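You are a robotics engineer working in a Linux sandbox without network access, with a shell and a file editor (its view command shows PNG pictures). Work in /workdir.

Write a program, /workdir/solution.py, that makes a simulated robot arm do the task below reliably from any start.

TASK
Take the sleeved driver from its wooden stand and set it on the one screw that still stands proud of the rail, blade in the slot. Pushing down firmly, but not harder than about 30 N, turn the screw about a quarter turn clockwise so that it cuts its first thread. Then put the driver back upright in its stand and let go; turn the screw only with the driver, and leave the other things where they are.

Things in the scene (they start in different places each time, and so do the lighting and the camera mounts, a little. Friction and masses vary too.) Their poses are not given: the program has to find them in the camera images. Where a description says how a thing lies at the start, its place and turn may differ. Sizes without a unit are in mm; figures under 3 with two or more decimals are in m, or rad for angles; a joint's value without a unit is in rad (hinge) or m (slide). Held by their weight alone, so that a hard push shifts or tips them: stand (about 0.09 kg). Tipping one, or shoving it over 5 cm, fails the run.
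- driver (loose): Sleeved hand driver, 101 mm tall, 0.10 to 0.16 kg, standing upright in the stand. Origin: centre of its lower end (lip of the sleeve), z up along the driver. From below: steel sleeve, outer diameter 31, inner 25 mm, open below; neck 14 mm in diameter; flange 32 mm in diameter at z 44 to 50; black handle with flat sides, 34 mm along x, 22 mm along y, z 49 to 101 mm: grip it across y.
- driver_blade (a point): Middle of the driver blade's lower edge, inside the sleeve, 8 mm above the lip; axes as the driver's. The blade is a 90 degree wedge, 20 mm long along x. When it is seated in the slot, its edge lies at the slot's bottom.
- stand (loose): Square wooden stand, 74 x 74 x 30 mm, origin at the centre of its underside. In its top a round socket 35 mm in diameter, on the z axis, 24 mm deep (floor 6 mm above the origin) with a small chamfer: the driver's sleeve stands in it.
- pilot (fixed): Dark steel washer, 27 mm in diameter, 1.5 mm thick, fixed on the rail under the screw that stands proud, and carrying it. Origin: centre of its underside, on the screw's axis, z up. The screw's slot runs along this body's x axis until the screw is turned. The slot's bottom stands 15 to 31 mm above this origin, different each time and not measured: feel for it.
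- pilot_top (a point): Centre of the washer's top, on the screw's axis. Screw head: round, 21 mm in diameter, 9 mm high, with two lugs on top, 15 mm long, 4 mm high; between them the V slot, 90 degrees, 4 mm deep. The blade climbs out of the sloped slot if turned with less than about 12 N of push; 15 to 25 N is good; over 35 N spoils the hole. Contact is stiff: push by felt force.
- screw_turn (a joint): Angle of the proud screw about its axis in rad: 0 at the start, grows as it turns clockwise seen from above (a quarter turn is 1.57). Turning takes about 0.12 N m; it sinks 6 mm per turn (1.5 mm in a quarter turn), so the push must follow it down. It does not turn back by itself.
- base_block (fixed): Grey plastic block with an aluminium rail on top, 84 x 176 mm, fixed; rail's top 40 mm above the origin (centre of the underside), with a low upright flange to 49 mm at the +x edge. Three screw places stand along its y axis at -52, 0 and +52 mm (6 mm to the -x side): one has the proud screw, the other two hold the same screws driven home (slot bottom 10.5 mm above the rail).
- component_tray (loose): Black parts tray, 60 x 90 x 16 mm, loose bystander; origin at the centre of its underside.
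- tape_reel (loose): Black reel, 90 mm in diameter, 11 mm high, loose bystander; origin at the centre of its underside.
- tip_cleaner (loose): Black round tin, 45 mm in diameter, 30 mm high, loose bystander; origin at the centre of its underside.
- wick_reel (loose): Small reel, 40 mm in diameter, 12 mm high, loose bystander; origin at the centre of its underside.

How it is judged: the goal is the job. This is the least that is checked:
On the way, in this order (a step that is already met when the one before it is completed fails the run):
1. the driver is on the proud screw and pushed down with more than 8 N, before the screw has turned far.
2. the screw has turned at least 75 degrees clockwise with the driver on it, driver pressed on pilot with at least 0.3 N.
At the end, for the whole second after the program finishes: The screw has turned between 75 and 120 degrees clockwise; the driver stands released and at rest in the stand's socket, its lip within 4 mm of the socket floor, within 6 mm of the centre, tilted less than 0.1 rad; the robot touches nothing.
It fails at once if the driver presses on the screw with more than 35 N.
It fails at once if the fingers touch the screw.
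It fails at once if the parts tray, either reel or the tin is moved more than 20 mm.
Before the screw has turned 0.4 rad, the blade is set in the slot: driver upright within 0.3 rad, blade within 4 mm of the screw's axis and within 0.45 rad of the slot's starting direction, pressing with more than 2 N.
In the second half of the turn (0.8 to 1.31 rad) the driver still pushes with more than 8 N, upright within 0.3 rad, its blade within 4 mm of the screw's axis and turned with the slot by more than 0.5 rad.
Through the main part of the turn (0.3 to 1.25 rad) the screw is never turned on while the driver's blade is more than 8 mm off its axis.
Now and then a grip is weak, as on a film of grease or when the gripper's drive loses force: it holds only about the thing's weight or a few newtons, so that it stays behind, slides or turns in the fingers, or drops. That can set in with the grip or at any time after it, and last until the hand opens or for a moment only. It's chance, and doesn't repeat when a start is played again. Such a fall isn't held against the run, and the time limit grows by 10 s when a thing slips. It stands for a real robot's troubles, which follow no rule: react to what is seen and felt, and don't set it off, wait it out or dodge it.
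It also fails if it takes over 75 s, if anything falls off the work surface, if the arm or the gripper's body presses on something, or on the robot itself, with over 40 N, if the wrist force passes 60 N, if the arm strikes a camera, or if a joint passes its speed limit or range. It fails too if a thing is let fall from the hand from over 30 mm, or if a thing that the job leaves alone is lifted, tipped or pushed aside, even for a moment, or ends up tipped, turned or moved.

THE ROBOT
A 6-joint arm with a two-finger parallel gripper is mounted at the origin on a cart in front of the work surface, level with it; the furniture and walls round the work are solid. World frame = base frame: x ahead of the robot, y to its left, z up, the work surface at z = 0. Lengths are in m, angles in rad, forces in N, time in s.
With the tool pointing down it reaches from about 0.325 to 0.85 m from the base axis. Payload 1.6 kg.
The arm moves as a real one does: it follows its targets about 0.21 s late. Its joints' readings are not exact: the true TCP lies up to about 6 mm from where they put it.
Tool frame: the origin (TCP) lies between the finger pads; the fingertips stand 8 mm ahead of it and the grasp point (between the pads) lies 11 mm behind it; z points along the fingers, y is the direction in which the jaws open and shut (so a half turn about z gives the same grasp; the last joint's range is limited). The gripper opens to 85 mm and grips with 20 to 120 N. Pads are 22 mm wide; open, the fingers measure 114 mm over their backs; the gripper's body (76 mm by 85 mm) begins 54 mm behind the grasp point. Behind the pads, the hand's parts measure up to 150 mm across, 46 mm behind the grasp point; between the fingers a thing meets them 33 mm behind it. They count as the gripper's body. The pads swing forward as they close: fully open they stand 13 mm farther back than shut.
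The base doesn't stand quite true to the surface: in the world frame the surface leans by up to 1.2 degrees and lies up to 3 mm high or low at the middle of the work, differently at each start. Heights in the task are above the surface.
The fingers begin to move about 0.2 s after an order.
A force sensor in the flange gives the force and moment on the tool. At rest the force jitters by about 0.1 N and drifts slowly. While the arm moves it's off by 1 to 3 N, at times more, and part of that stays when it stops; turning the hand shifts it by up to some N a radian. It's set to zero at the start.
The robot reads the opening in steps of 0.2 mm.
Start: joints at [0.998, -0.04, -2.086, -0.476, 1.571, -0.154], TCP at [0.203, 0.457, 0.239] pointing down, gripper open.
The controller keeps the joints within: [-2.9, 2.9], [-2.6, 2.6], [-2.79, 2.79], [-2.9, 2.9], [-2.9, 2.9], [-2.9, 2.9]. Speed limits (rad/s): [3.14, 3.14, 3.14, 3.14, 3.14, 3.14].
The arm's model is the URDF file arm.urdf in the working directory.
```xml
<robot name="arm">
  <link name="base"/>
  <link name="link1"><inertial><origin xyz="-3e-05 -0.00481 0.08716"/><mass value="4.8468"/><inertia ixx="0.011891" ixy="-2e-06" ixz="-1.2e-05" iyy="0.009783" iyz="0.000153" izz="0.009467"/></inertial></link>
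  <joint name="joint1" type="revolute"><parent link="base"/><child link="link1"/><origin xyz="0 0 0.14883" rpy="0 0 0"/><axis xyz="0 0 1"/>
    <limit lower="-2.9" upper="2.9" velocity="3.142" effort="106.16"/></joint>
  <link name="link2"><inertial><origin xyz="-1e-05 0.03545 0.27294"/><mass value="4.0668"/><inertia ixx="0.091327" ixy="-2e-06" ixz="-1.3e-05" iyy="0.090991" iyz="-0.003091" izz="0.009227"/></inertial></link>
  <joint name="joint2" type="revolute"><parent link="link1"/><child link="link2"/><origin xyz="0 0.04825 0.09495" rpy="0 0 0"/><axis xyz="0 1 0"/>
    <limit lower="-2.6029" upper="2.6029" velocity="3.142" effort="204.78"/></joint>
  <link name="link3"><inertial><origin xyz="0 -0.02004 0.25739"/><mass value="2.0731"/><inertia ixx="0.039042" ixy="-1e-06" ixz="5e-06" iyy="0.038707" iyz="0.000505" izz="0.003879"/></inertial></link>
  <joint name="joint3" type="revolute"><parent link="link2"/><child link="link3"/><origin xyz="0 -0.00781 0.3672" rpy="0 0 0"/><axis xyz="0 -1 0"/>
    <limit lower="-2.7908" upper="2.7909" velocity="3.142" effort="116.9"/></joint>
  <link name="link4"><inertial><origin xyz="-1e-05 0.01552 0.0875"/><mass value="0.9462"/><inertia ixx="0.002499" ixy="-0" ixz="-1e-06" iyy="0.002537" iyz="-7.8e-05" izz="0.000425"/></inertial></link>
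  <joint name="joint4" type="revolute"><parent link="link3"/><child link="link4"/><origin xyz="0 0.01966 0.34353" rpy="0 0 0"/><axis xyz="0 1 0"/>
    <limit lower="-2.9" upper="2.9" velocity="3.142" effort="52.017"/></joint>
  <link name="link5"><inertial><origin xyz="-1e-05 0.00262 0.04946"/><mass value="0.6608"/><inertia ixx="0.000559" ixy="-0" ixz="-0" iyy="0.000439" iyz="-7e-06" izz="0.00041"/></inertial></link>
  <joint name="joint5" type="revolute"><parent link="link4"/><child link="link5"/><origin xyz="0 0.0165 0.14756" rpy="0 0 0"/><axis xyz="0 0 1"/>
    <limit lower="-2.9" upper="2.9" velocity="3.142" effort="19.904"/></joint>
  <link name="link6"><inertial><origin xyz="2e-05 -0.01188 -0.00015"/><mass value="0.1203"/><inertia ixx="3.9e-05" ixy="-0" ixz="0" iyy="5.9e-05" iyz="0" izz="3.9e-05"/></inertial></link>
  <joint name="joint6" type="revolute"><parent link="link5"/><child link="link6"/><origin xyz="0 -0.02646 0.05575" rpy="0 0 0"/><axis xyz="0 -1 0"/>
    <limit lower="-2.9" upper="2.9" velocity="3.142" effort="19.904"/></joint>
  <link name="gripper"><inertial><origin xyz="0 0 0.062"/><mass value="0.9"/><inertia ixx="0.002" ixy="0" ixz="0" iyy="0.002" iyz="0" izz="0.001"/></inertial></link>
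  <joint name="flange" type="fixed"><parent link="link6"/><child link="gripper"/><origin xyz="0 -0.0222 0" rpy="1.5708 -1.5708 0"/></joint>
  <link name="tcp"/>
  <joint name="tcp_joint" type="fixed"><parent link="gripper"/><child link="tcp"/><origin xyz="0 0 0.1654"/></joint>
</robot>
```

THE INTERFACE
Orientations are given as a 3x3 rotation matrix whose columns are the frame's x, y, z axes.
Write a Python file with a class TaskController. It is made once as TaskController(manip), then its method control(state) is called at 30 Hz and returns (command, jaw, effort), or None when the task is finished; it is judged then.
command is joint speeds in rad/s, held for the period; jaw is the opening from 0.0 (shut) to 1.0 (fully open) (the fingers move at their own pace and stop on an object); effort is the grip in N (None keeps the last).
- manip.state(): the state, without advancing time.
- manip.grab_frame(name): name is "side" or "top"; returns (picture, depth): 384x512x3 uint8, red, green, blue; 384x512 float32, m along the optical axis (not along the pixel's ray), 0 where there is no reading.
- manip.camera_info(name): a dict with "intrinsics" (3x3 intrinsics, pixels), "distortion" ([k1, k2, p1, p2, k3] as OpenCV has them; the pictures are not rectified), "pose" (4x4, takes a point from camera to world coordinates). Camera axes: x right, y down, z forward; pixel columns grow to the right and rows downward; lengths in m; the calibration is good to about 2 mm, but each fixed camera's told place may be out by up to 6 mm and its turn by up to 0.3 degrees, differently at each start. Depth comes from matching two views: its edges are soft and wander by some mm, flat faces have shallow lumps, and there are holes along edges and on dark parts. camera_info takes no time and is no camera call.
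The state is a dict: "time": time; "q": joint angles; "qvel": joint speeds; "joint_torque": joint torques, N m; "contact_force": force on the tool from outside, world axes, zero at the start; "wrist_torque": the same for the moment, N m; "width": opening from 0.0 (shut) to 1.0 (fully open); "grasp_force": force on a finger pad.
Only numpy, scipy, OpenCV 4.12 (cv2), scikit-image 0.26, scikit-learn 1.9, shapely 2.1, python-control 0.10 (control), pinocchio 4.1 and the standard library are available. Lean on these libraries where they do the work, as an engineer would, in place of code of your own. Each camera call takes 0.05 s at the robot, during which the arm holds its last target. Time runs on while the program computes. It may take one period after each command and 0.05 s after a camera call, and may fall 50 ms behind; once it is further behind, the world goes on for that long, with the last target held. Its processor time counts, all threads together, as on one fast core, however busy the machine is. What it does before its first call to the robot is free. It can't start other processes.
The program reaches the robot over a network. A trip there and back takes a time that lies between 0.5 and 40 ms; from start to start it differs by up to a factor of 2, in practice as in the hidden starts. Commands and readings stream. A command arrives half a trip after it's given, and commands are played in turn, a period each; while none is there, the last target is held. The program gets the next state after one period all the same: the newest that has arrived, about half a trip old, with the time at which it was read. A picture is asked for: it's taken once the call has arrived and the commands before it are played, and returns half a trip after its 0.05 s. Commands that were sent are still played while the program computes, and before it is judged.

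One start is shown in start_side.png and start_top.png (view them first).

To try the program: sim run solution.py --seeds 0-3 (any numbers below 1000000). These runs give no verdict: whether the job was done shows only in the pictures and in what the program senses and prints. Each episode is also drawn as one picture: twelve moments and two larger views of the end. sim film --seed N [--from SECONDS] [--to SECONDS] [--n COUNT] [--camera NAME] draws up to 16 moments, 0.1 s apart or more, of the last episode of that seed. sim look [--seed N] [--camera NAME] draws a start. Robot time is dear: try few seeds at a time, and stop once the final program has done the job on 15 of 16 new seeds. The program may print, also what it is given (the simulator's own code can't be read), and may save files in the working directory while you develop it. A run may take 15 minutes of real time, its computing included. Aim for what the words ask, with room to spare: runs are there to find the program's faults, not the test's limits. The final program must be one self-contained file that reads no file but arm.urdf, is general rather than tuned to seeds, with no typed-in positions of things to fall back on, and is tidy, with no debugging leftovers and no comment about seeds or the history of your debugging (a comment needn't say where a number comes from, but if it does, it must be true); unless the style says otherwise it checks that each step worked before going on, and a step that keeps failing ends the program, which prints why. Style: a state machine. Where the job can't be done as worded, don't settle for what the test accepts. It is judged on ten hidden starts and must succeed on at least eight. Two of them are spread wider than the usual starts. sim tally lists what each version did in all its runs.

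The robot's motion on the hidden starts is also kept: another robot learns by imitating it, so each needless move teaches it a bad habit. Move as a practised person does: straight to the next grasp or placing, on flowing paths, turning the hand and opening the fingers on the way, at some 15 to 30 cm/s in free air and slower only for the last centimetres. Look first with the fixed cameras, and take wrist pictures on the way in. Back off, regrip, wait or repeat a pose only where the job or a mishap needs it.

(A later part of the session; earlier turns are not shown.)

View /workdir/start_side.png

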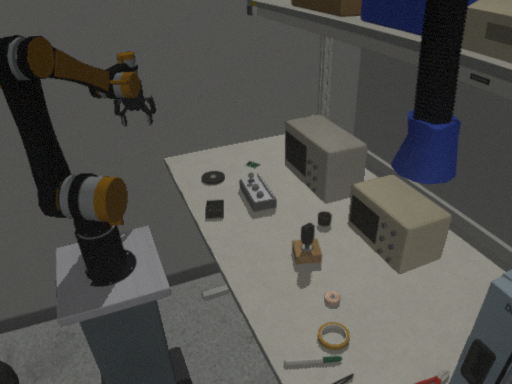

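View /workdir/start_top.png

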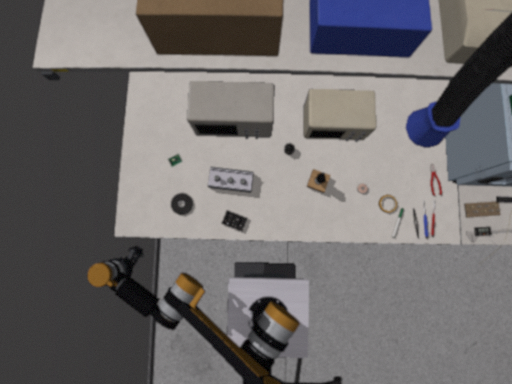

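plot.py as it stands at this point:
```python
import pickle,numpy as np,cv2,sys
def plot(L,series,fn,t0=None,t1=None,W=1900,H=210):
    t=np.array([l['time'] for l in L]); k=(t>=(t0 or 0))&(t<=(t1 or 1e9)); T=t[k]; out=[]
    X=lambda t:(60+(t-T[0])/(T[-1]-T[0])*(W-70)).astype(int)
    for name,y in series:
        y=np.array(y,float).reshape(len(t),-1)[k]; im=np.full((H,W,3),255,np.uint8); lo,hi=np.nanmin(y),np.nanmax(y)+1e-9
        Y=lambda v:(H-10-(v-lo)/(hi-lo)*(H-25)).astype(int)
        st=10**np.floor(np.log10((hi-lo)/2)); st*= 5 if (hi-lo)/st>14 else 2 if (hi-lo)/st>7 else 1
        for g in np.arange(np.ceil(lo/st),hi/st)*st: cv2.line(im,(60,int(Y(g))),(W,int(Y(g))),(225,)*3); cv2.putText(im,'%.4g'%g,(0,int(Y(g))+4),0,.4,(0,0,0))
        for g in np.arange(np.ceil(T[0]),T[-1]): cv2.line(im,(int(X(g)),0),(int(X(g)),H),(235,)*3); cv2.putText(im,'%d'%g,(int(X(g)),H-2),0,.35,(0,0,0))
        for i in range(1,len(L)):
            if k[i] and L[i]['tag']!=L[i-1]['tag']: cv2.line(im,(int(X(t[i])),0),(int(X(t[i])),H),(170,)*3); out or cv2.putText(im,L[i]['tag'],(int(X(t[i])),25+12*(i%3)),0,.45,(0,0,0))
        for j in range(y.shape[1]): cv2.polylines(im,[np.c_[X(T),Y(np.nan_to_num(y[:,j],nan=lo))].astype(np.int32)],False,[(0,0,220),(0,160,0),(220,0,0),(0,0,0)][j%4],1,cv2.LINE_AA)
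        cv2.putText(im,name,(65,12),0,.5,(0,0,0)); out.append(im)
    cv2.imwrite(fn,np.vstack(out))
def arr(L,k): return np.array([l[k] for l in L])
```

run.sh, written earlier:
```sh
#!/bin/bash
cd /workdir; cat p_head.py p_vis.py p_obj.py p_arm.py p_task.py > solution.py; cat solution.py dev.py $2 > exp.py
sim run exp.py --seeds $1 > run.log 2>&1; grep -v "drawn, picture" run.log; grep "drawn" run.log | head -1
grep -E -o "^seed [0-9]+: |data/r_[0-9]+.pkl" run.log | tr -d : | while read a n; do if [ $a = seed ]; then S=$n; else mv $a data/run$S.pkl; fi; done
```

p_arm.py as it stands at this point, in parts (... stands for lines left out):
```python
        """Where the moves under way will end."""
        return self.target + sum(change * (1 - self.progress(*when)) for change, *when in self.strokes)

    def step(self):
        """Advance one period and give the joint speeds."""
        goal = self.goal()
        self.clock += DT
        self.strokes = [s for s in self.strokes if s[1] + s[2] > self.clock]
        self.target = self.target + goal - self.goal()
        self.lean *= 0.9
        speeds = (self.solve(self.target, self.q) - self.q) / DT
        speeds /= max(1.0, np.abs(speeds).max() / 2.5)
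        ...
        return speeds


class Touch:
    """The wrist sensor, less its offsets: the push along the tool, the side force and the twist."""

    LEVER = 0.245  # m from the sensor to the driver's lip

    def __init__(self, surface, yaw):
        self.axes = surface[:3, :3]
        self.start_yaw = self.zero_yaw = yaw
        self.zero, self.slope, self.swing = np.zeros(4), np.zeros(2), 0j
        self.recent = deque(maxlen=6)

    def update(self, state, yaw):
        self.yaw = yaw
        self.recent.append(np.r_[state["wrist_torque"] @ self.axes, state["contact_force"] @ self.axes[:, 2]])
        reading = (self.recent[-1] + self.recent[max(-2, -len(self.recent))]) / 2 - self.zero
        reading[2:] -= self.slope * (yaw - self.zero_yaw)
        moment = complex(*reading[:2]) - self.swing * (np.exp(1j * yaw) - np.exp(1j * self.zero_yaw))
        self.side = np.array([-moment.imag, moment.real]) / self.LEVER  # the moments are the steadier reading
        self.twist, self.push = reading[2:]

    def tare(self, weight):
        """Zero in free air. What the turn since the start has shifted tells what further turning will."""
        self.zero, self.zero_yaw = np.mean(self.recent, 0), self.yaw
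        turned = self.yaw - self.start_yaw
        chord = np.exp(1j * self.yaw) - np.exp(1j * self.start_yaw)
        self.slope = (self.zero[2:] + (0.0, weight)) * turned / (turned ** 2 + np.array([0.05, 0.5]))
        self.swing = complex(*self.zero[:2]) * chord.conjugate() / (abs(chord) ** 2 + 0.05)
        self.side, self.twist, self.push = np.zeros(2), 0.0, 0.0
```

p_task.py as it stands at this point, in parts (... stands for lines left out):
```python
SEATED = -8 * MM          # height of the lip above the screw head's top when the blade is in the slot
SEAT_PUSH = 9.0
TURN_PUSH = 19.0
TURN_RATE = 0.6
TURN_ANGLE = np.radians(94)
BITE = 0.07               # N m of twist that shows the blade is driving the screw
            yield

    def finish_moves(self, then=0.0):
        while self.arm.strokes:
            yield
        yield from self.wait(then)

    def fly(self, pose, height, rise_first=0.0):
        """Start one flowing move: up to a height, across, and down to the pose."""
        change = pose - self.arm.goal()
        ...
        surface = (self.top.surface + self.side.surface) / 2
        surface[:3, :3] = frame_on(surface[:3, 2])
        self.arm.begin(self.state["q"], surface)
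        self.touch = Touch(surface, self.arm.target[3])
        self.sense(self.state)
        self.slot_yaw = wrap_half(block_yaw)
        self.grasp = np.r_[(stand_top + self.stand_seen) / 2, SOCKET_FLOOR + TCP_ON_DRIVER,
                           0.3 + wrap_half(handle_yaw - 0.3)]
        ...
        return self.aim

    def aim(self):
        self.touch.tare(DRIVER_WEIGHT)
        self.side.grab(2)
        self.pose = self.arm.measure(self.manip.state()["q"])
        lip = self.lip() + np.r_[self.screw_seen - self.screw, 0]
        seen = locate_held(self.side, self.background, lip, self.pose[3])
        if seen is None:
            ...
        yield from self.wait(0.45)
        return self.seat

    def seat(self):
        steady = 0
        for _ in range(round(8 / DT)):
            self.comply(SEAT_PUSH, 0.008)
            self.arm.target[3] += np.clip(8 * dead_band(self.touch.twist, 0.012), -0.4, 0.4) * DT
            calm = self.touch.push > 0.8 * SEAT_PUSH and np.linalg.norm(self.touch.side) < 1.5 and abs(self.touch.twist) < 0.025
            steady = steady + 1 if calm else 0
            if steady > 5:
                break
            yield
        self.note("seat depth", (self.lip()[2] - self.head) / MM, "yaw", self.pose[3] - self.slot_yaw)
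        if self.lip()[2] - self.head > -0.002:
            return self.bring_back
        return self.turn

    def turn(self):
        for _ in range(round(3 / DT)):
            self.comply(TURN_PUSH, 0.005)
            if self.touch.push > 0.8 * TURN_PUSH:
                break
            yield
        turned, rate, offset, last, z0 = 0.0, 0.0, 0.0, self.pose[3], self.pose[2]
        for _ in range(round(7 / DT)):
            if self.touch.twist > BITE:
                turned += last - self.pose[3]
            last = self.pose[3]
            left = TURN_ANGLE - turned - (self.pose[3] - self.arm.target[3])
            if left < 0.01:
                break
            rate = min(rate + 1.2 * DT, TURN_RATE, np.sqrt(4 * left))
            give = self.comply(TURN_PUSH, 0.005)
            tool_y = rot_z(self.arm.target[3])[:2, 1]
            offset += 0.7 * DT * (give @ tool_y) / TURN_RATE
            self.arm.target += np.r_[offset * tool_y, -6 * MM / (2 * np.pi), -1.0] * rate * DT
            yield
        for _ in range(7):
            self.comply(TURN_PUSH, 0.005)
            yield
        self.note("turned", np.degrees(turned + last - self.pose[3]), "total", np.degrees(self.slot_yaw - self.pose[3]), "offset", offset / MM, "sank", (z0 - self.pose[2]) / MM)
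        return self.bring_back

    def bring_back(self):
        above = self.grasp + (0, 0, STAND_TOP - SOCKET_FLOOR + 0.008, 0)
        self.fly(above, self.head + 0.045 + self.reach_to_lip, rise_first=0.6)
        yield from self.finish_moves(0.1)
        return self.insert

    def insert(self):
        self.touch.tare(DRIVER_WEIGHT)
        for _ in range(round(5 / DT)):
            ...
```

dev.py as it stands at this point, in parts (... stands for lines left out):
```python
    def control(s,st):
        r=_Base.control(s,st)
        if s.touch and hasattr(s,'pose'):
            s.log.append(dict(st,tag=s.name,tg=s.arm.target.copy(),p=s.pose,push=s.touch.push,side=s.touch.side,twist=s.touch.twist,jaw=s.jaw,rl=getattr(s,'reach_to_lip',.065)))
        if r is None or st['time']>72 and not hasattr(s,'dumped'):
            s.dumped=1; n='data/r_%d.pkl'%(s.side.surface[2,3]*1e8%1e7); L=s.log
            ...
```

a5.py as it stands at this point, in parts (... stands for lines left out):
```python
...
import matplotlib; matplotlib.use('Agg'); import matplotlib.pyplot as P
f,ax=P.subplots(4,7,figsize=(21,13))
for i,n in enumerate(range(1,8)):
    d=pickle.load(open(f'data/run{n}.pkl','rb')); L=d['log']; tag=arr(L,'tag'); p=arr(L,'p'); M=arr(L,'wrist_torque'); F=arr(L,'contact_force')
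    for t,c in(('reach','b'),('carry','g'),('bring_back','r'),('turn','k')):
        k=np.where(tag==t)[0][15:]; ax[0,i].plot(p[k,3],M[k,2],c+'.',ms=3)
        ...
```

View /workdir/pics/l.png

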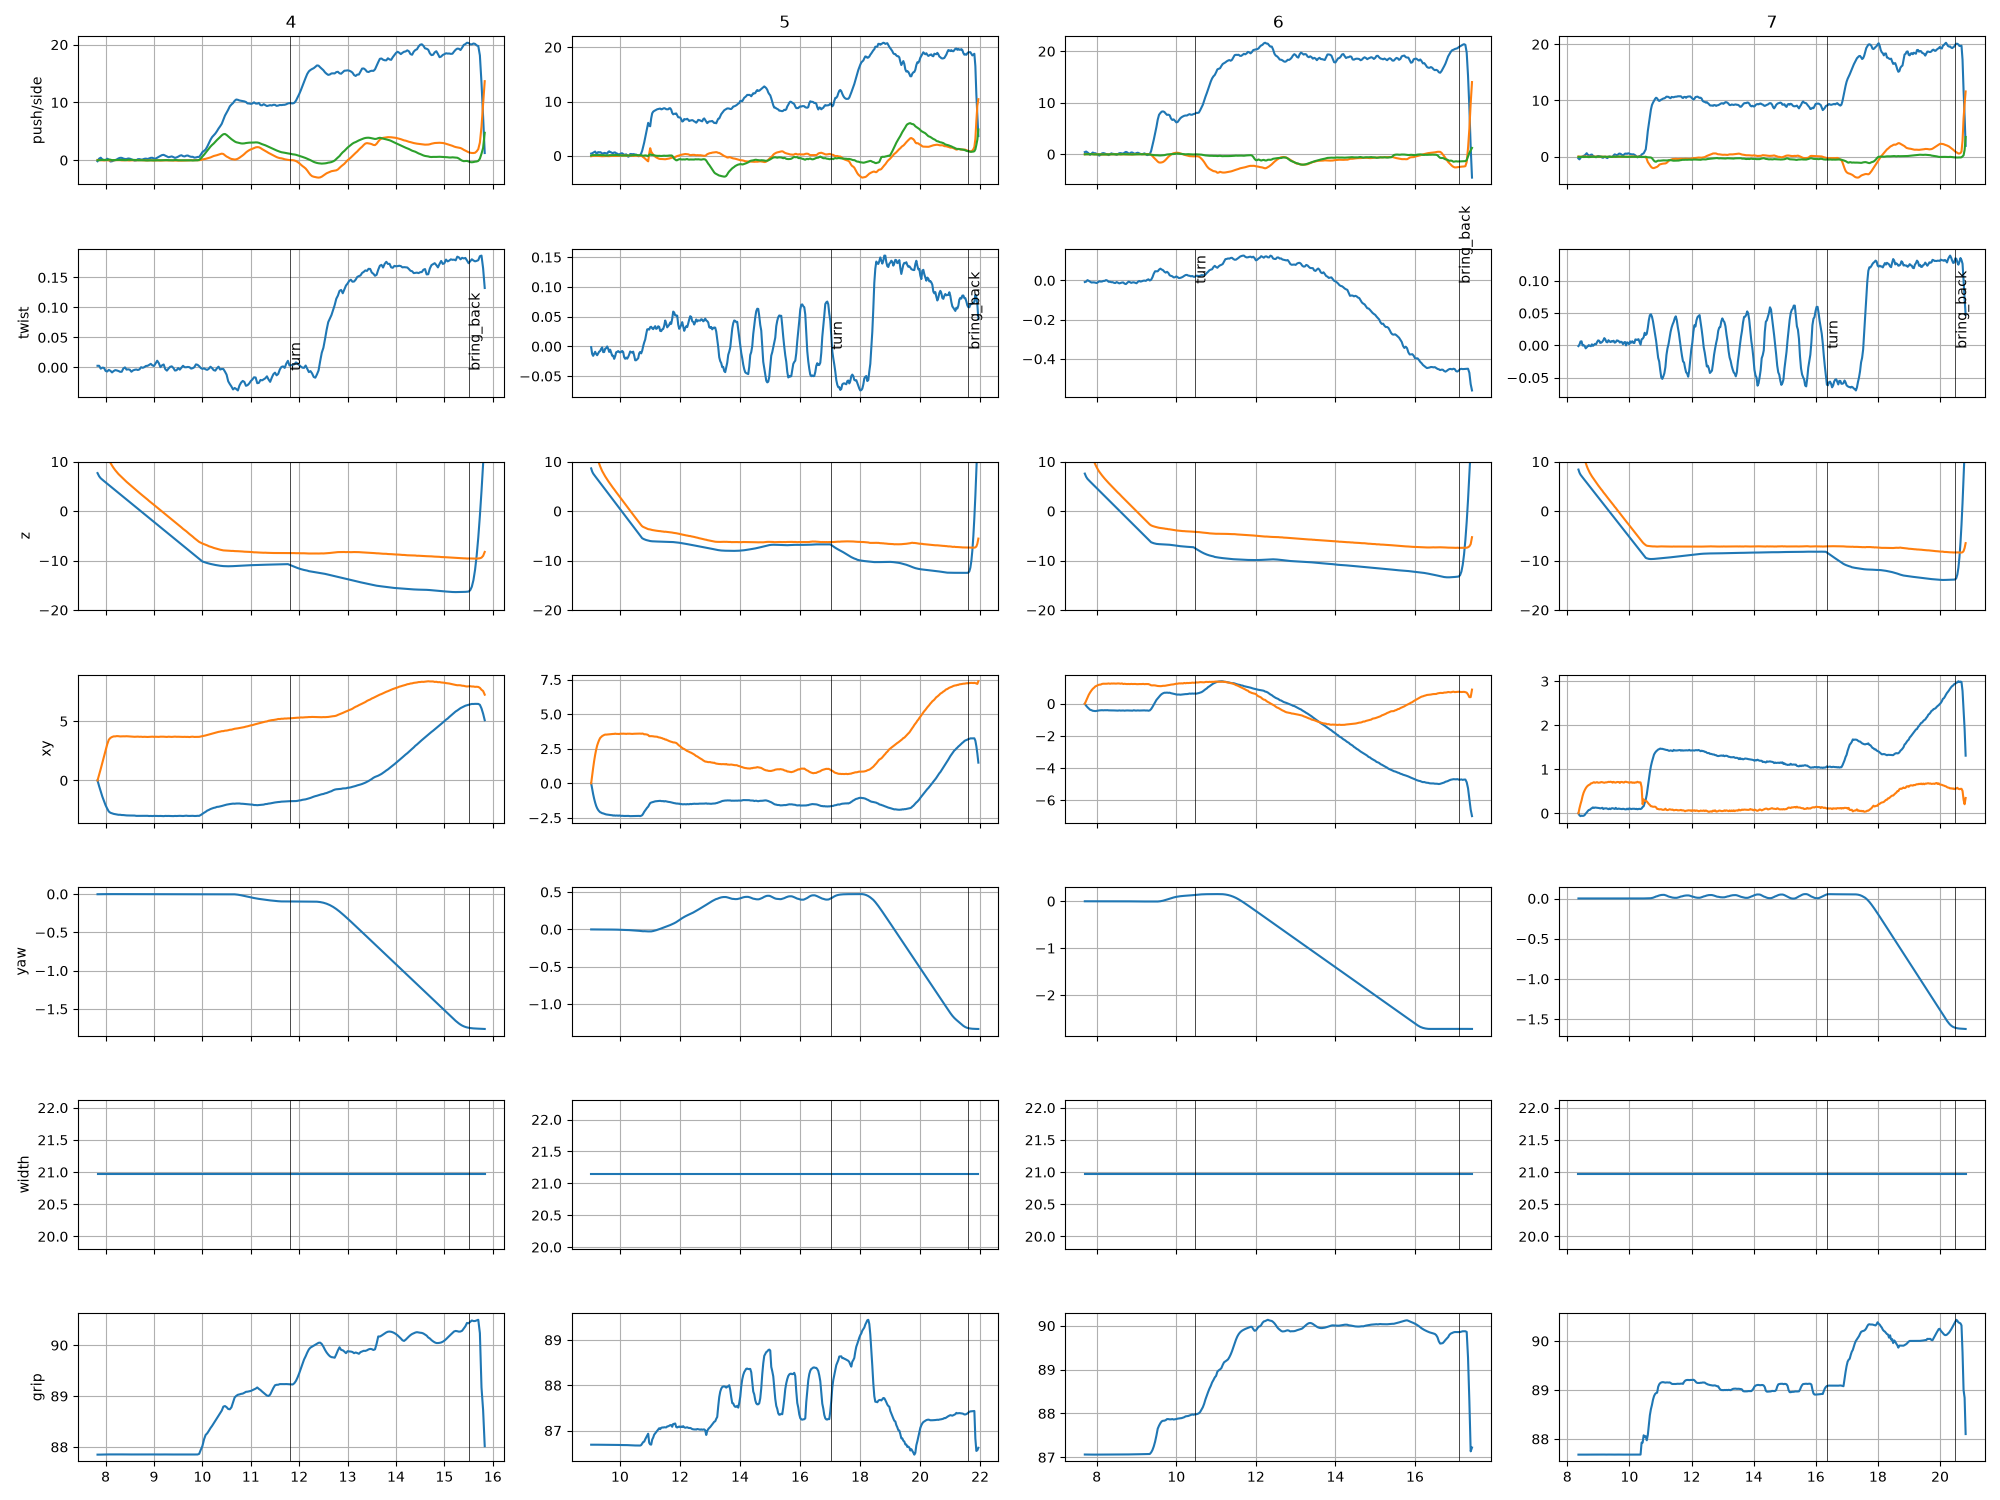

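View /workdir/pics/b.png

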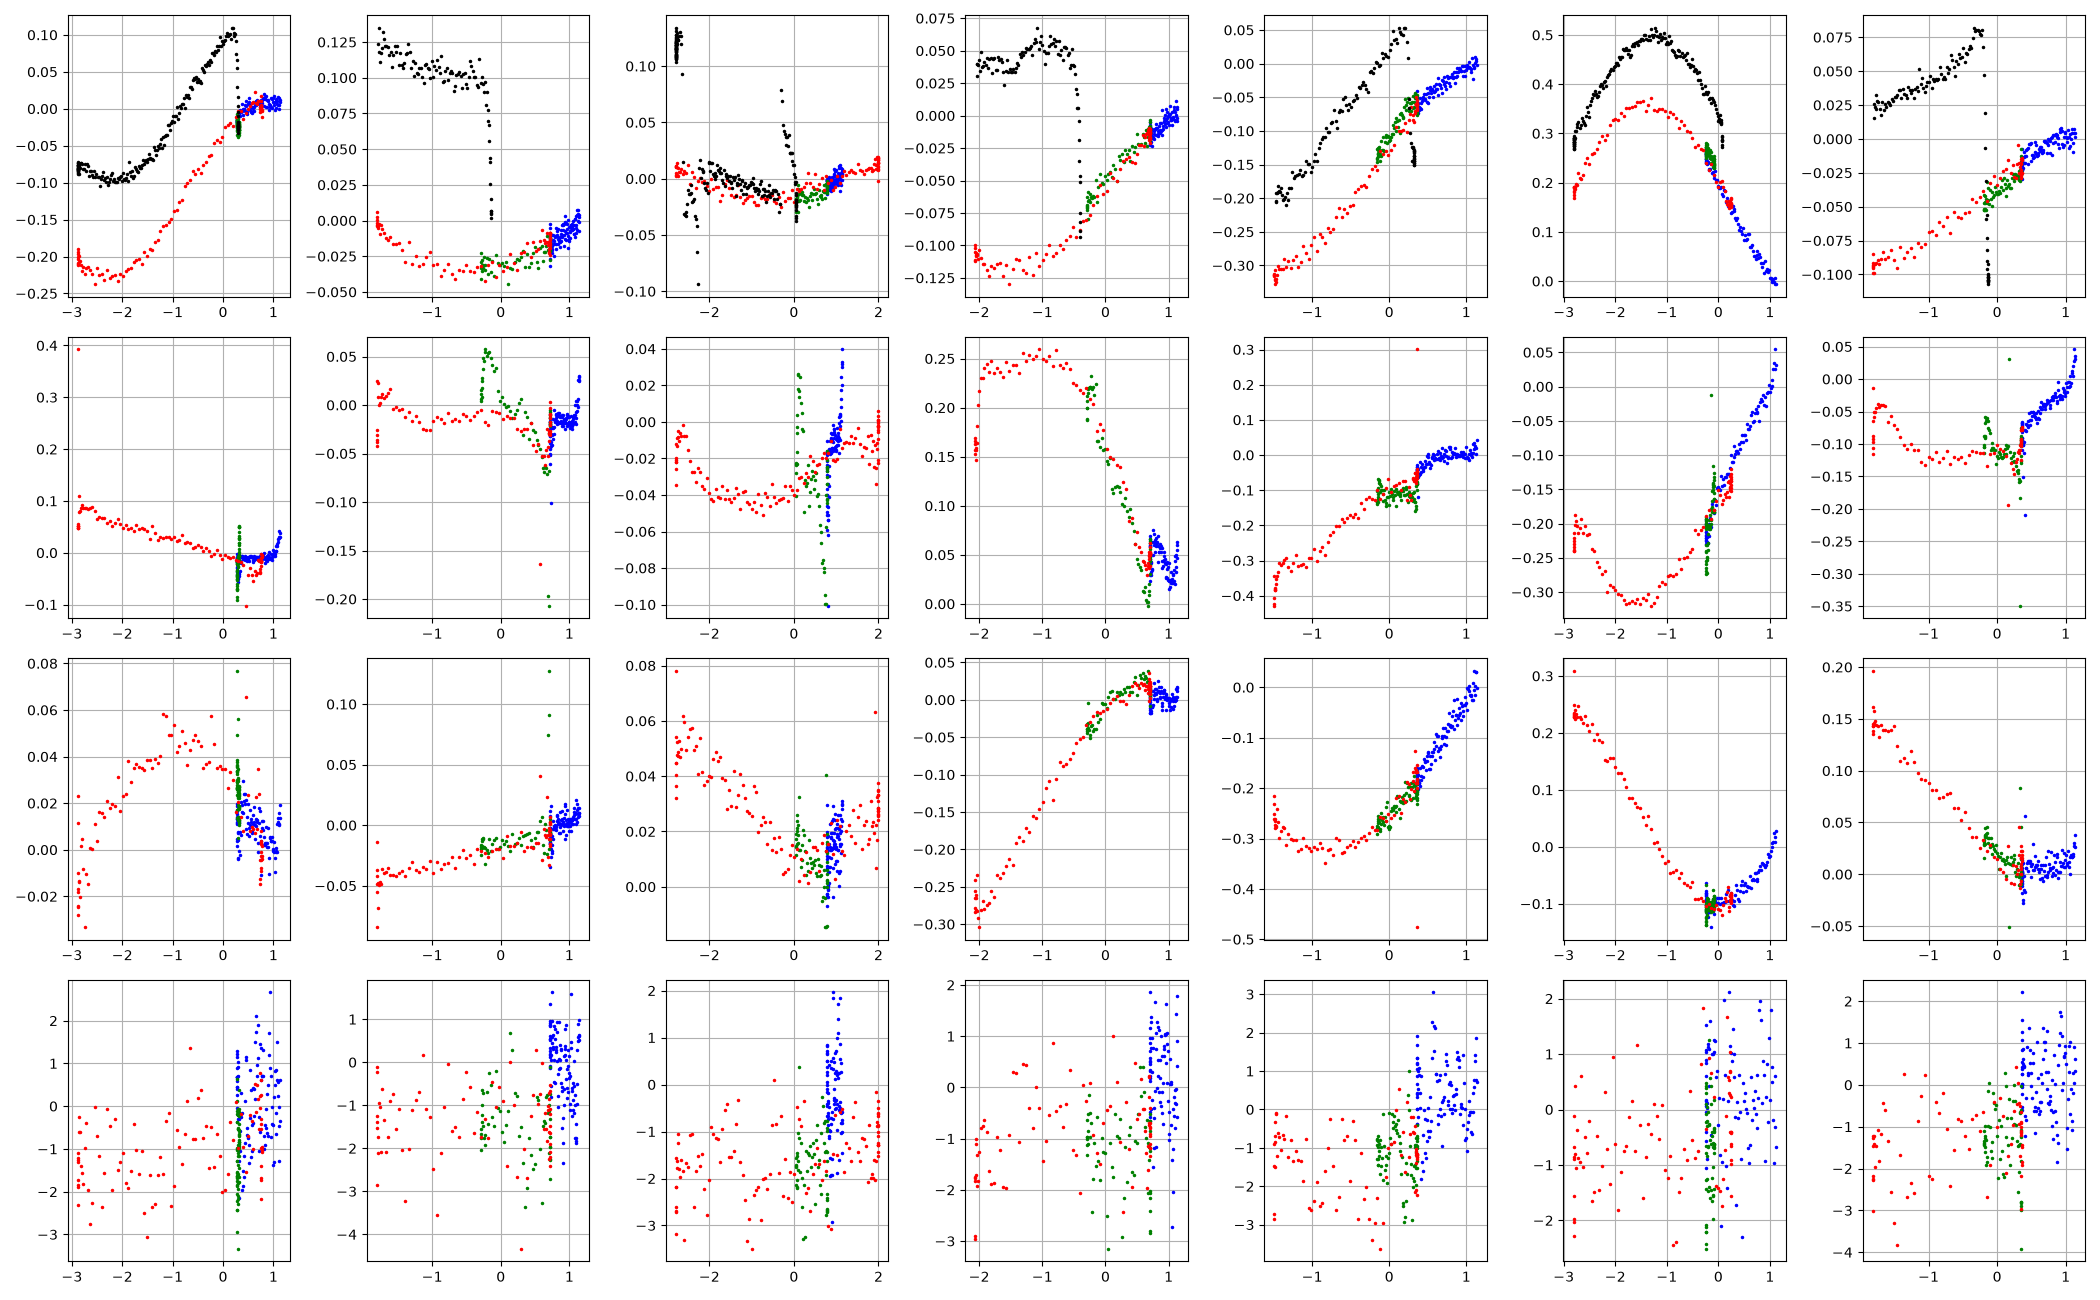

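```bash
cd /workdir; python3 - <<'E'
s=open('p_arm.py').read()
s=s[:s.index('class Touch')]+'''class Touch:
    """The wrist sensor, less its offsets: the push along the tool, the side force and the twist."""

    LEVER = 0.245  # m from the sensor to the driver's lip

    def __init__(self, surface):
        self.axes = surface[:3, :3]
        self.zero, self.drift = np.zeros(4), np.zeros((2, 3))
        self.zero_yaw = 0.0
        self.recent = deque(maxlen=6)
        self.free_air = []

    def update(self, state, yaw):
        self.yaw = yaw
        self.recent.append(np.r_[state["wrist_torque"] @ self.axes, state["contact_force"] @ self.axes[:, 2]])
        reading = np.mean(list(self.recent)[-2:], 0) - self.zero
        reading[:3] -= self.harmonics(yaw) @ self.drift
        self.side = np.array([-reading[1], reading[0]]) / self.LEVER  # steadier than the force reading
        self.twist, self.push = reading[2:]

    def harmonics(self, yaw):
        return np.stack([np.sin(yaw - self.zero_yaw), np.cos(yaw - self.zero_yaw) - 1], -1)

    def learn(self):
        """Remember the present moments as ones that no contact causes."""
        self.free_air.append(np.r_[self.yaw, self.recent[-1][:3]])

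    def tare(self):
        """Zero in free air, and fit how the moments' offsets swing with the hand's yaw."""
        self.zero, self.zero_yaw = np.mean(self.recent, 0), self.yaw
        samples = np.array(self.free_air)
        basis = self.harmonics(samples[:, 0])
        basis -= basis.mean(0)
        self.drift = np.linalg.solve(basis.T @ basis + 0.3 * np.eye(2), basis.T @ samples[:, 1:])
        self.side, self.twist, self.push = np.zeros(2), 0.0, 0.0


class Bite:
    """Follows how far the screw has turned from steps in the twist, since its offset wanders with yaw."""

    WINDOW = 0.14  # rad of the hand's turn over which a step is looked for
    STEP = 0.055   # N m

    def __init__(self):
        self.engaged, self.turned = False, 0.0
        self.trail = []

    def resume(self):
        self.trail = []

    def update(self, yaw, twist):
        if self.trail and self.engaged:
            self.turned += self.trail[-1][0] - yaw
        self.trail = [s for s in self.trail if s[0] - yaw < self.WINDOW] + [(yaw, twist)]
        yaws, twists = np.array(self.trail).T
        if twist - twists.min() > self.STEP and (not self.engaged or self.turned < 0.6):
            halfway = yaws[twists < twist - self.STEP / 2][-1]
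            self.engaged, self.turned = True, halfway - yaw
        elif twists.max() - twist > self.STEP and self.engaged:
            self.engaged = False

'''
s=s.replace('''    def step(self):''','''    def halt(self):
        """Drop the moves under way and coast to a stop."""
        self.strokes = []
        self.stroke(self.velocity * 0.15, 0.6, -0.3)
        self.strokes[0][0][:] *= 2

    def step(self):''').replace("        self.target = self.target + goal - self.goal()\n","        self.velocity = (goal - self.goal()) / DT\n        self.target = self.target + self.velocity * DT\n")
open('p_arm.py','w').write(s)

s=open('p_task.py').read()
s=s.replace("Touch(surface, self.arm.target[3])","Touch(surface)").replace("tare(DRIVER_WEIGHT)","tare()").replace("TURN_RATE = 0.6","TURN_RATE = 0.7")
s=s.replace("self.slot_yaw = wrap_half(block_yaw)","self.slot_yaw = wrap_half(block_yaw) + 0.6")
s=s.replace("""        while self.arm.strokes:
            yield
""","""        while self.arm.strokes:
            if self.pose[2] > 0.135:
                self.touch.learn()
            yield
""")
a=s.index("    def seat("); b=s.index("    def bring_back(")
s=s[:a]+'''    def seat(self):
        steady = 0
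        for _ in range(round(6 / DT)):
            self.comply(SEAT_PUSH, 0.009)
            self.arm.target[3] += np.clip(10 * (self.touch.twist - 0.02), 0.0, 0.3) * DT
            calm = self.touch.push > 0.7 * SEAT_PUSH and np.linalg.norm(self.touch.side) < 2.5 and self.touch.twist < 0.025
            steady = steady + 1 if calm else 0
            if steady > 3:
                break
            yield
        self.note("seat depth", (self.lip()[2] - self.head) / MM, "yaw", self.pose[3] - self.slot_yaw)
        if self.lip()[2] - self.head > 0.001:
            return self.bring_back
        return self.turn

    def turn(self):
        bite = self.bite = Bite()
        rate, offset = 0.0, 0.0
        for _ in range(round(12 / DT)):
            bite.update(self.pose[3], self.touch.twist)
            left = TURN_ANGLE - bite.turned - (self.pose[3] - self.arm.target[3]) * bite.engaged
            if left < 0.01 or self.arm.q[5] > 2.7:
                break
            firm = np.clip((self.touch.push - 11) / 5, 0.0, 1.0)
            rate += np.clip(min(TURN_RATE * firm, np.sqrt(4 * left)) - rate, -3 * DT, 1.5 * DT)
            give = self.comply(TURN_PUSH, 0.006)
            tool_y = rot_z(self.arm.target[3])[:2, 1]
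            offset += 0.7 * DT * (give @ tool_y) * rate / TURN_RATE ** 2
            self.arm.target += np.r_[offset * tool_y, -6 * MM / (2 * np.pi) * bite.engaged, -1.0] * rate * DT
            yield
        for _ in range(6):
            self.comply(TURN_PUSH, 0.005)
            bite.update(self.pose[3], self.touch.twist)
            yield
        self.note("turned", np.degrees(bite.turned), bite.engaged, "slot-block", self.pose[3] + bite.turned - self.slot_yaw + 0.6, "offset", offset / MM)
        self.arm.stroke(self.pose - self.sag - self.arm.target, 0.4)
        yield from self.wait(0.3)
        return self.bring_back

'''+s[b:]
s=s.replace("        self.side.grab(2)\n","        self.side.grab(2)\n        self.sag = self.pose - self.arm.target\n")
s=s.replace("self.head + 0.045 + self.reach_to_lip","self.head + 0.052 + self.reach_to_lip")
open('p_task.py','w').write(s)
s=open('dev.py').read()
s=s.replace("jaw=s.jaw,","jaw=s.jaw,turned=s.bite.turned if hasattr(s,'bite') else 0,eng=hasattr(s,'bite') and s.bite.engaged,")
s=s.replace("            meta=","            H=[l for l in L if l['tag'] in('carry','aim','seat','turn','bring_back','insert')]\n            if H: print('  held: width %.1f..%.1f force %.0f..%.0f'%(min(l['width'] for l in H)*85,max(l['width'] for l in H)*85,min(l['grasp_force'] for l in H),max(l['grasp_force'] for l in H)))\n            meta=")
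open('dev.py','w').write(s)
E
cat > py.py <<'E'
from plot import *
import matplotlib; matplotlib.use('Agg'); import matplotlib.pyplot as P
seeds=sys.argv[1:]; nc=min(len(seeds),6); nr=-(-len(seeds)//nc)
f,ax=P.subplots(3*nr,nc,figsize=(20,7.5*nr),squeeze=False)
for i,n in enumerate(seeds):
    d=pickle.load(open(f'data/run{n}.pkl','rb')); L=[l for l in d['log'] if l['tag']=='turn']; m=d['meta']; A=ax[3*(i//nc):,i%nc]
    if not L: continue
    B=[l for l in d['log'] if l['tag'] in('bring_back','carry','reach') and l['p'][2]>.14]; y=arr(B,'p')[:,3]; H=lambda y:np.c_[np.cos(y),np.sin(y),y*0+1]; w=np.linalg.lstsq(H(y),arr(B,'wrist_torque')[:,2],rcond=None)[0]
    p=arr(L,'p'); x=p[0,3]-p[:,3]; true=arr(L,'wrist_torque')[:,2]-H(p[:,3])@w
    A[0].plot(x,arr(L,'twist'),x,true,x,arr(L,'eng')*.02); A[0].set_title('%s: true %.0f deg'%(n,np.degrees((np.diff(x)*(true[1:]>.085)).sum()))); A[1].plot(x,(p[:,2]-arr(L,'rl')-m['head'])*1e3); A[2].plot(x,arr(L,'push'),x,arr(L,'side'))
    for a in A[:3]: a.axvline(x[-1]-L[-1]['turned'],c='k'); a.grid()
P.tight_layout(); P.savefig('pics/y.png')
E
./run.sh 0,3,6,8-16 | cut -c1-200; python3 py.py 0 3 6 8 9 10 11 12 13 14 15 16
```

View /workdir/pics/y.png

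```text
seed 0: stopped at 15.82 s: the program stopped with an error, or used up its computing time (15.82 s, 0.14 s of it while the program computed)
  peaks (forces smoothed over 0.04 s; joint_speed as a share of its limit): {'wrist_N': 19.91, 'joint_speed': 0.29}
  printed:
    Traceback (most recent call last):
      File "/workdir/exp.py", line 722, in control
        r=_Base.control(s,st)
      File "/workdir/exp.py", line 536, in control
        next(self.running)
        ~~~~^^^^^^^^^^^^^^
      File "/workdir/exp.py", line 682, in turn
        self.note("turned", np.degrees(bite.turned), bite.engaged, "slot-block", self.pose[3] + bite.turned - self.slot_yaw + 0.6, "offset", offset / MM)
        ~~~~~~~~~^^^^^^^^^^^^^^^^^^^^^^^^^^^^^^^^^^^^^^^^^^^^^^^^^^^^^^^^^^^^^^^^^^^^^^^^^^^^^^^^^^^^^^^^^^^^^^^^^^^^^^^^^^^^^^^^^^^^^^^^^^^^^^^^^^^^^^^^
      File "/workdir/exp.py", line 720, in note
        def note(s,*a): print('  %.1f'%s.state['time'],*[np.round(x,2) if not isinstance(x,str) else x for x in a])
                                                         ~~~~~~~~^^^^^
    numpy._core._exceptions._UFuncOutputCastingError: Cannot cast ufunc 'multiply' output from dtype('float64') to dtype('bool') with casting rule 'same_kind'
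      7.5 held [2.93 1.4  0.13] corr [-3.52 -0.64]
      9.9 seat depth -1.37 yaw 0.01
seed 3: stopped at 13.73 s: the program stopped with an error, or used up its computing time (13.73 s, 0.23 s of it while the program computed)
  peaks (forces smoothed over 0.04 s; joint_speed as a share of its limit): {'wrist_N': 17.95, 'joint_speed': 0.25}
  printed:
    Traceback (most recent call last):
      File "/workdir/exp.py", line 722, in control
        r=_Base.control(s,st)
      File "/workdir/exp.py", line 536, in control
        next(self.running)
        ~~~~^^^^^^^^^^^^^^
      File "/workdir/exp.py", line 682, in turn
        self.note("turned", np.degrees(bite.turned), bite.engaged, "slot-block", self.pose[3] + bite.turned - self.slot_yaw + 0.6, "offset", offset / MM)
        ~~~~~~~~~^^^^^^^^^^^^^^^^^^^^^^^^^^^^^^^^^^^^^^^^^^^^^^^^^^^^^^^^^^^^^^^^^^^^^^^^^^^^^^^^^^^^^^^^^^^^^^^^^^^^^^^^^^^^^^^^^^^^^^^^^^^^^^^^^^^^^^^^
      File "/workdir/exp.py", line 720, in note
        def note(s,*a): print('  %.1f'%s.state['time'],*[np.round(x,2) if not isinstance(x,str) else x for x in a])
                                                         ~~~~~~~~^^^^^
    numpy._core._exceptions._UFuncOutputCastingError: Cannot cast ufunc 'multiply' output from dtype('float64') to dtype('bool') with casting rule 'same_kind'
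      7.1 held [ 0.26 -3.37 -1.45] corr [-1.75  2.6 ]
      10.2 seat depth -5.45 yaw 0.0
seed 6: stopped at 14.17 s: the program stopped with an error, or used up its computing time (14.17 s, 0.13 s of it while the program computed)
  peaks (forces smoothed over 0.04 s; joint_speed as a share of its limit): {'wrist_N': 21.84, 'joint_speed': 0.23}
  printed:
    Traceback (most recent call last):
      File "/workdir/exp.py", line 722, in control
        r=_Base.control(s,st)
      File "/workdir/exp.py", line 536, in control
        next(self.running)
        ~~~~^^^^^^^^^^^^^^
      File "/workdir/exp.py", line 682, in turn
        self.note("turned", np.degrees(bite.turned), bite.engaged, "slot-block", self.pose[3] + bite.turned - self.slot_yaw + 0.6, "offset", offset / MM)
        ~~~~~~~~~^^^^^^^^^^^^^^^^^^^^^^^^^^^^^^^^^^^^^^^^^^^^^^^^^^^^^^^^^^^^^^^^^^^^^^^^^^^^^^^^^^^^^^^^^^^^^^^^^^^^^^^^^^^^^^^^^^^^^^^^^^^^^^^^^^^^^^^^
      File "/workdir/exp.py", line 720, in note
        def note(s,*a): print('  %.1f'%s.state['time'],*[np.round(x,2) if not isinstance(x,str) else x for x in a])
                                                         ~~~~~~~~^^^^^
    numpy._core._exceptions._UFuncOutputCastingError: Cannot cast ufunc 'multiply' output from dtype('float64') to dtype('bool') with casting rule 'same_kind'
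      7.1 held [-0.61 -1.81  0.17] corr [-1.13  2.77]
      10.0 seat depth -3.58 yaw -0.0
seed 8: stopped at 15.08 s: the program stopped with an error, or used up its computing time (15.08 s, 0.41 s of it while the program computed)
  peaks (forces smoothed over 0.04 s; joint_speed as a share of its limit): {'wrist_N': 22.46, 'joint_speed': 0.28}
  printed:
    Traceback (most recent call last):
      File "/workdir/exp.py", line 722, in control
        r=_Base.control(s,st)
      File "/workdir/exp.py", line 536, in control
        next(self.running)
        ~~~~^^^^^^^^^^^^^^
      File "/workdir/exp.py", line 682, in turn
        self.note("turned", np.degrees(bite.turned), bite.engaged, "slot-block", self.pose[3] + bite.turned - self.slot_yaw + 0.6, "offset", offset / MM)
        ~~~~~~~~~^^^^^^^^^^^^^^^^^^^^^^^^^^^^^^^^^^^^^^^^^^^^^^^^^^^^^^^^^^^^^^^^^^^^^^^^^^^^^^^^^^^^^^^^^^^^^^^^^^^^^^^^^^^^^^^^^^^^^^^^^^^^^^^^^^^^^^^^
      File "/workdir/exp.py", line 720, in note
        def note(s,*a): print('  %.1f'%s.state['time'],*[np.round(x,2) if not isinstance(x,str) else x for x in a])
                                                         ~~~~~~~~^^^^^
    numpy._core._exceptions._UFuncOutputCastingError: Cannot cast ufunc 'multiply' output from dtype('float64') to dtype('bool') with casting rule 'same_kind'
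      7.9 held [-3.39 -7.96 -0.23] corr [1.6  9.19]
      10.4 seat depth -4.97 yaw -0.0
seed 9: stopped at 15.77 s: the program stopped with an error, or used up its computing time (15.77 s, 0.23 s of it while the program computed)
  peaks (forces smoothed over 0.04 s; joint_speed as a share of its limit): {'wrist_N': 18.3, 'joint_speed': 0.24}
  printed:
    Traceback (most recent call last):
      File "/workdir/exp.py", line 722, in control
        r=_Base.control(s,st)
      File "/workdir/exp.py", line 536, in control
        next(self.running)
        ~~~~^^^^^^^^^^^^^^
      File "/workdir/exp.py", line 682, in turn
        self.note("turned", np.degrees(bite.turned), bite.engaged, "slot-block", self.pose[3] + bite.turned - self.slot_yaw + 0.6, "offset", offset / MM)
        ~~~~~~~~~^^^^^^^^^^^^^^^^^^^^^^^^^^^^^^^^^^^^^^^^^^^^^^^^^^^^^^^^^^^^^^^^^^^^^^^^^^^^^^^^^^^^^^^^^^^^^^^^^^^^^^^^^^^^^^^^^^^^^^^^^^^^^^^^^^^^^^^^
      File "/workdir/exp.py", line 720, in note
        def note(s,*a): print('  %.1f'%s.state['time'],*[np.round(x,2) if not isinstance(x,str) else x for x in a])
                                                         ~~~~~~~~^^^^^
    numpy._core._exceptions._UFuncOutputCastingError: Cannot cast ufunc 'multiply' output from dtype('float64') to dtype('bool') with casting rule 'same_kind'
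      7.7 held [0.34 3.9  0.1 ] corr [-0.81 -2.79]
      11.4 seat depth -7.18 yaw -0.0
seed 10: stopped at 13.62 s: the program stopped with an error, or used up its computing time (13.62 s, 0.24 s of it while the program computed)
  peaks (forces smoothed over 0.04 s; joint_speed as a share of its limit): {'wrist_N': 18.58, 'joint_speed': 0.23}
  printed:
    Traceback (most recent call last):
      File "/workdir/exp.py", line 722, in control
        r=_Base.control(s,st)
      File "/workdir/exp.py", line 536, in control
        next(self.running)
        ~~~~^^^^^^^^^^^^^^
      File "/workdir/exp.py", line 682, in turn
        self.note("turned", np.degrees(bite.turned), bite.engaged, "slot-block", self.pose[3] + bite.turned - self.slot_yaw + 0.6, "offset", offset / MM)
        ~~~~~~~~~^^^^^^^^^^^^^^^^^^^^^^^^^^^^^^^^^^^^^^^^^^^^^^^^^^^^^^^^^^^^^^^^^^^^^^^^^^^^^^^^^^^^^^^^^^^^^^^^^^^^^^^^^^^^^^^^^^^^^^^^^^^^^^^^^^^^^^^^
      File "/workdir/exp.py", line 720, in note
        def note(s,*a): print('  %.1f'%s.state['time'],*[np.round(x,2) if not isinstance(x,str) else x for x in a])
                                                         ~~~~~~~~^^^^^
    numpy._core._exceptions._UFuncOutputCastingError: Cannot cast ufunc 'multiply' output from dtype('float64') to dtype('bool') with casting rule 'same_kind'
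      7.4 held [ 1.12  2.72 -0.1 ] corr [-2.78 -1.49]
      10.2 seat depth -7.14 yaw -0.0
seed 11: ran (8.57 s, 0.23 s of it while the program computed)
  peaks (forces smoothed over 0.04 s; joint_speed as a share of its limit): {'wrist_N': 3.41, 'joint_speed': 0.23}
  printed:
    Stopped in state 'aim': driver lost
    data/r_212776.pkl reach@0.0 grip@4.0 carry@4.6 aim@7.2
      held: width 0.0..21.8 force 0..88
seed 12: stopped at 15.10 s: the program stopped with an error, or used up its computing time (15.1 s, 0.26 s of it while the program computed)
  peaks (forces smoothed over 0.04 s; joint_speed as a share of its limit): {'wrist_N': 17.91, 'joint_speed': 0.29}
  printed:
    Traceback (most recent call last):
      File "/workdir/exp.py", line 722, in control
        r=_Base.control(s,st)
      File "/workdir/exp.py", line 536, in control
        next(self.running)
        ~~~~^^^^^^^^^^^^^^
      File "/workdir/exp.py", line 682, in turn
        self.note("turned", np.degrees(bite.turned), bite.engaged, "slot-block", self.pose[3] + bite.turned - self.slot_yaw + 0.6, "offset", offset / MM)
        ~~~~~~~~~^^^^^^^^^^^^^^^^^^^^^^^^^^^^^^^^^^^^^^^^^^^^^^^^^^^^^^^^^^^^^^^^^^^^^^^^^^^^^^^^^^^^^^^^^^^^^^^^^^^^^^^^^^^^^^^^^^^^^^^^^^^^^^^^^^^^^^^^
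      File "/workdir/exp.py", line 720, in note
        def note(s,*a): print('  %.1f'%s.state['time'],*[np.round(x,2) if not isinstance(x,str) else x for x in a])
                                                         ~~~~~~~~^^^^^
    numpy._core._exceptions._UFuncOutputCastingError: Cannot cast ufunc 'multiply' output from dtype('float64') to dtype('bool') with casting rule 'same_kind'
      8.0 held [-3.05  1.29  0.66] corr [ 2.53 -0.59]
      10.6 seat depth -5.17 yaw 0.0
seed 13: stopped at 15.47 s: the program stopped with an error, or used up its computing time (15.47 s, 0.19 s of it while the program computed)
  peaks (forces smoothed over 0.04 s; joint_speed as a share of its limit): {'wrist_N': 18.64, 'joint_speed': 0.22}
  printed:
    Traceback (most recent call last):
      File "/workdir/exp.py", line 722, in control
        r=_Base.control(s,st)
      File "/workdir/exp.py", line 536, in control
        next(self.running)
        ~~~~^^^^^^^^^^^^^^
      File "/workdir/exp.py", line 682, in turn
        self.note("turned", np.degrees(bite.turned), bite.engaged, "slot-block", self.pose[3] + bite.turned - self.slot_yaw + 0.6, "offset", offset / MM)
        ~~~~~~~~~^^^^^^^^^^^^^^^^^^^^^^^^^^^^^^^^^^^^^^^^^^^^^^^^^^^^^^^^^^^^^^^^^^^^^^^^^^^^^^^^^^^^^^^^^^^^^^^^^^^^^^^^^^^^^^^^^^^^^^^^^^^^^^^^^^^^^^^^
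      File "/workdir/exp.py", line 720, in note
        def note(s,*a): print('  %.1f'%s.state['time'],*[np.round(x,2) if not isinstance(x,str) else x for x in a])
                                                         ~~~~~~~~^^^^^
    numpy._core._exceptions._UFuncOutputCastingError: Cannot cast ufunc 'multiply' output from dtype('float64') to dtype('bool') with casting rule 'same_kind'
      8.2 held [ 3.18 -0.77  0.8 ] corr [-4.84  1.93]
      10.6 seat depth -3.94 yaw -0.0
seed 14: stopped at 14.42 s: the program stopped with an error, or used up its computing time (14.42 s, 0.22 s of it while the program computed)
  peaks (forces smoothed over 0.04 s; joint_speed as a share of its limit): {'wrist_N': 17.68, 'joint_speed': 0.23}
  printed:
    Traceback (most recent call last):
      File "/workdir/exp.py", line 722, in control
        r=_Base.control(s,st)
      File "/workdir/exp.py", line 536, in control
        next(self.running)
        ~~~~^^^^^^^^^^^^^^
      File "/workdir/exp.py", line 682, in turn
        self.note("turned", np.degrees(bite.turned), bite.engaged, "slot-block", self.pose[3] + bite.turned - self.slot_yaw + 0.6, "offset", offset / MM)
        ~~~~~~~~~^^^^^^^^^^^^^^^^^^^^^^^^^^^^^^^^^^^^^^^^^^^^^^^^^^^^^^^^^^^^^^^^^^^^^^^^^^^^^^^^^^^^^^^^^^^^^^^^^^^^^^^^^^^^^^^^^^^^^^^^^^^^^^^^^^^^^^^^
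      File "/workdir/exp.py", line 720, in note
        def note(s,*a): print('  %.1f'%s.state['time'],*[np.round(x,2) if not isinstance(x,str) else x for x in a])
                                                         ~~~~~~~~^^^^^
    numpy._core._exceptions._UFuncOutputCastingError: Cannot cast ufunc 'multiply' output from dtype('float64') to dtype('bool') with casting rule 'same_kind'
      7.3 held [-1.28  4.12 -0.88] corr [ 0.64 -3.61]
      9.8 seat depth -4.93 yaw 0.0
seed 15: stopped at 14.76 s: the program stopped with an error, or used up its computing time (14.76 s, 0.22 s of it while the program computed)
  peaks (forces smoothed over 0.04 s; joint_speed as a share of its limit): {'wrist_N': 18.77, 'joint_speed': 0.23}
  printed:
    Traceback (most recent call last):
      File "/workdir/exp.py", line 722, in control
        r=_Base.control(s,st)
      File "/workdir/exp.py", line 536, in control
        next(self.running)
        ~~~~^^^^^^^^^^^^^^
      File "/workdir/exp.py", line 682, in turn
        self.note("turned", np.degrees(bite.turned), bite.engaged, "slot-block", self.pose[3] + bite.turned - self.slot_yaw + 0.6, "offset", offset / MM)
        ~~~~~~~~~^^^^^^^^^^^^^^^^^^^^^^^^^^^^^^^^^^^^^^^^^^^^^^^^^^^^^^^^^^^^^^^^^^^^^^^^^^^^^^^^^^^^^^^^^^^^^^^^^^^^^^^^^^^^^^^^^^^^^^^^^^^^^^^^^^^^^^^^
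      File "/workdir/exp.py", line 720, in note
        def note(s,*a): print('  %.1f'%s.state['time'],*[np.round(x,2) if not isinstance(x,str) else x for x in a])
                                                         ~~~~~~~~^^^^^
    numpy._core._exceptions._UFuncOutputCastingError: Cannot cast ufunc 'multiply' output from dtype('float64') to dtype('bool') with casting rule 'same_kind'
      8.3 held [ 2.62 -1.32  0.52] corr [-3.12  1.77]
      11.0 seat depth -6.34 yaw 0.0
seed 16: stopped at 14.76 s: the program stopped with an error, or used up its computing time (14.76 s, 0.22 s of it while the program computed)
  peaks (forces smoothed over 0.04 s; joint_speed as a share of its limit): {'wrist_N': 17.59, 'joint_speed': 0.26}
  printed:
    Traceback (most recent call last):
      File "/workdir/exp.py", line 722, in control
        r=_Base.control(s,st)
      File "/workdir/exp.py", line 536, in control
        next(self.running)
        ~~~~^^^^^^^^^^^^^^
      File "/workdir/exp.py", line 682, in turn
        self.note("turned", np.degrees(bite.turned), bite.engaged, "slot-block", self.pose[3] + bite.turned - self.slot_yaw + 0.6, "offset", offset / MM)
        ~~~~~~~~~^^^^^^^^^^^^^^^^^^^^^^^^^^^^^^^^^^^^^^^^^^^^^^^^^^^^^^^^^^^^^^^^^^^^^^^^^^^^^^^^^^^^^^^^^^^^^^^^^^^^^^^^^^^^^^^^^^^^^^^^^^^^^^^^^^^^^^^^
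      File "/workdir/exp.py", line 720, in note
        def note(s,*a): print('  %.1f'%s.state['time'],*[np.round(x,2) if not isinstance(x,str) else x for x in a])
                                                         ~~~~~~~~^^^^^
    numpy._core._exceptions._UFuncOutputCastingError: Cannot cast ufunc 'multiply' output from dtype('float64') to dtype('bool') with casting rule 'same_kind'
      8.0 held [-2.26 -3.93 -0.21] corr [0.68 4.92]
      11.2 seat depth -5.47 yaw -0.0
12 run
seed 0 drawn, picture: /workdir/pics/film_39_0.png
Traceback (most recent call last):
  File "/workdir/py.py", line 10, in <module>
    A[0].plot(x,arr(L,'twist'),x,true,x,arr(L,'eng')*.02); A[0].set_title('%s: true %.0f deg'%(n,np.degrees((np.diff(x)*(true[1:]>.085)).sum()))); A[1].plot(x,(p[:,2]-arr(L,'rl')-m['head'])*1e3); A[2].plot(x,arr(L,'push'),x,arr(L,'side'))
                                        ~~~^^^^^^^^^
  File "/workdir/plot.py", line 16, in arr
    def arr(L,k): return np.array([l[k] for l in L])
                                   ~^^^
KeyError: 'eng'
```

```text
The path /workdir/pics/y.png does not exist. Please provide a valid path.
```

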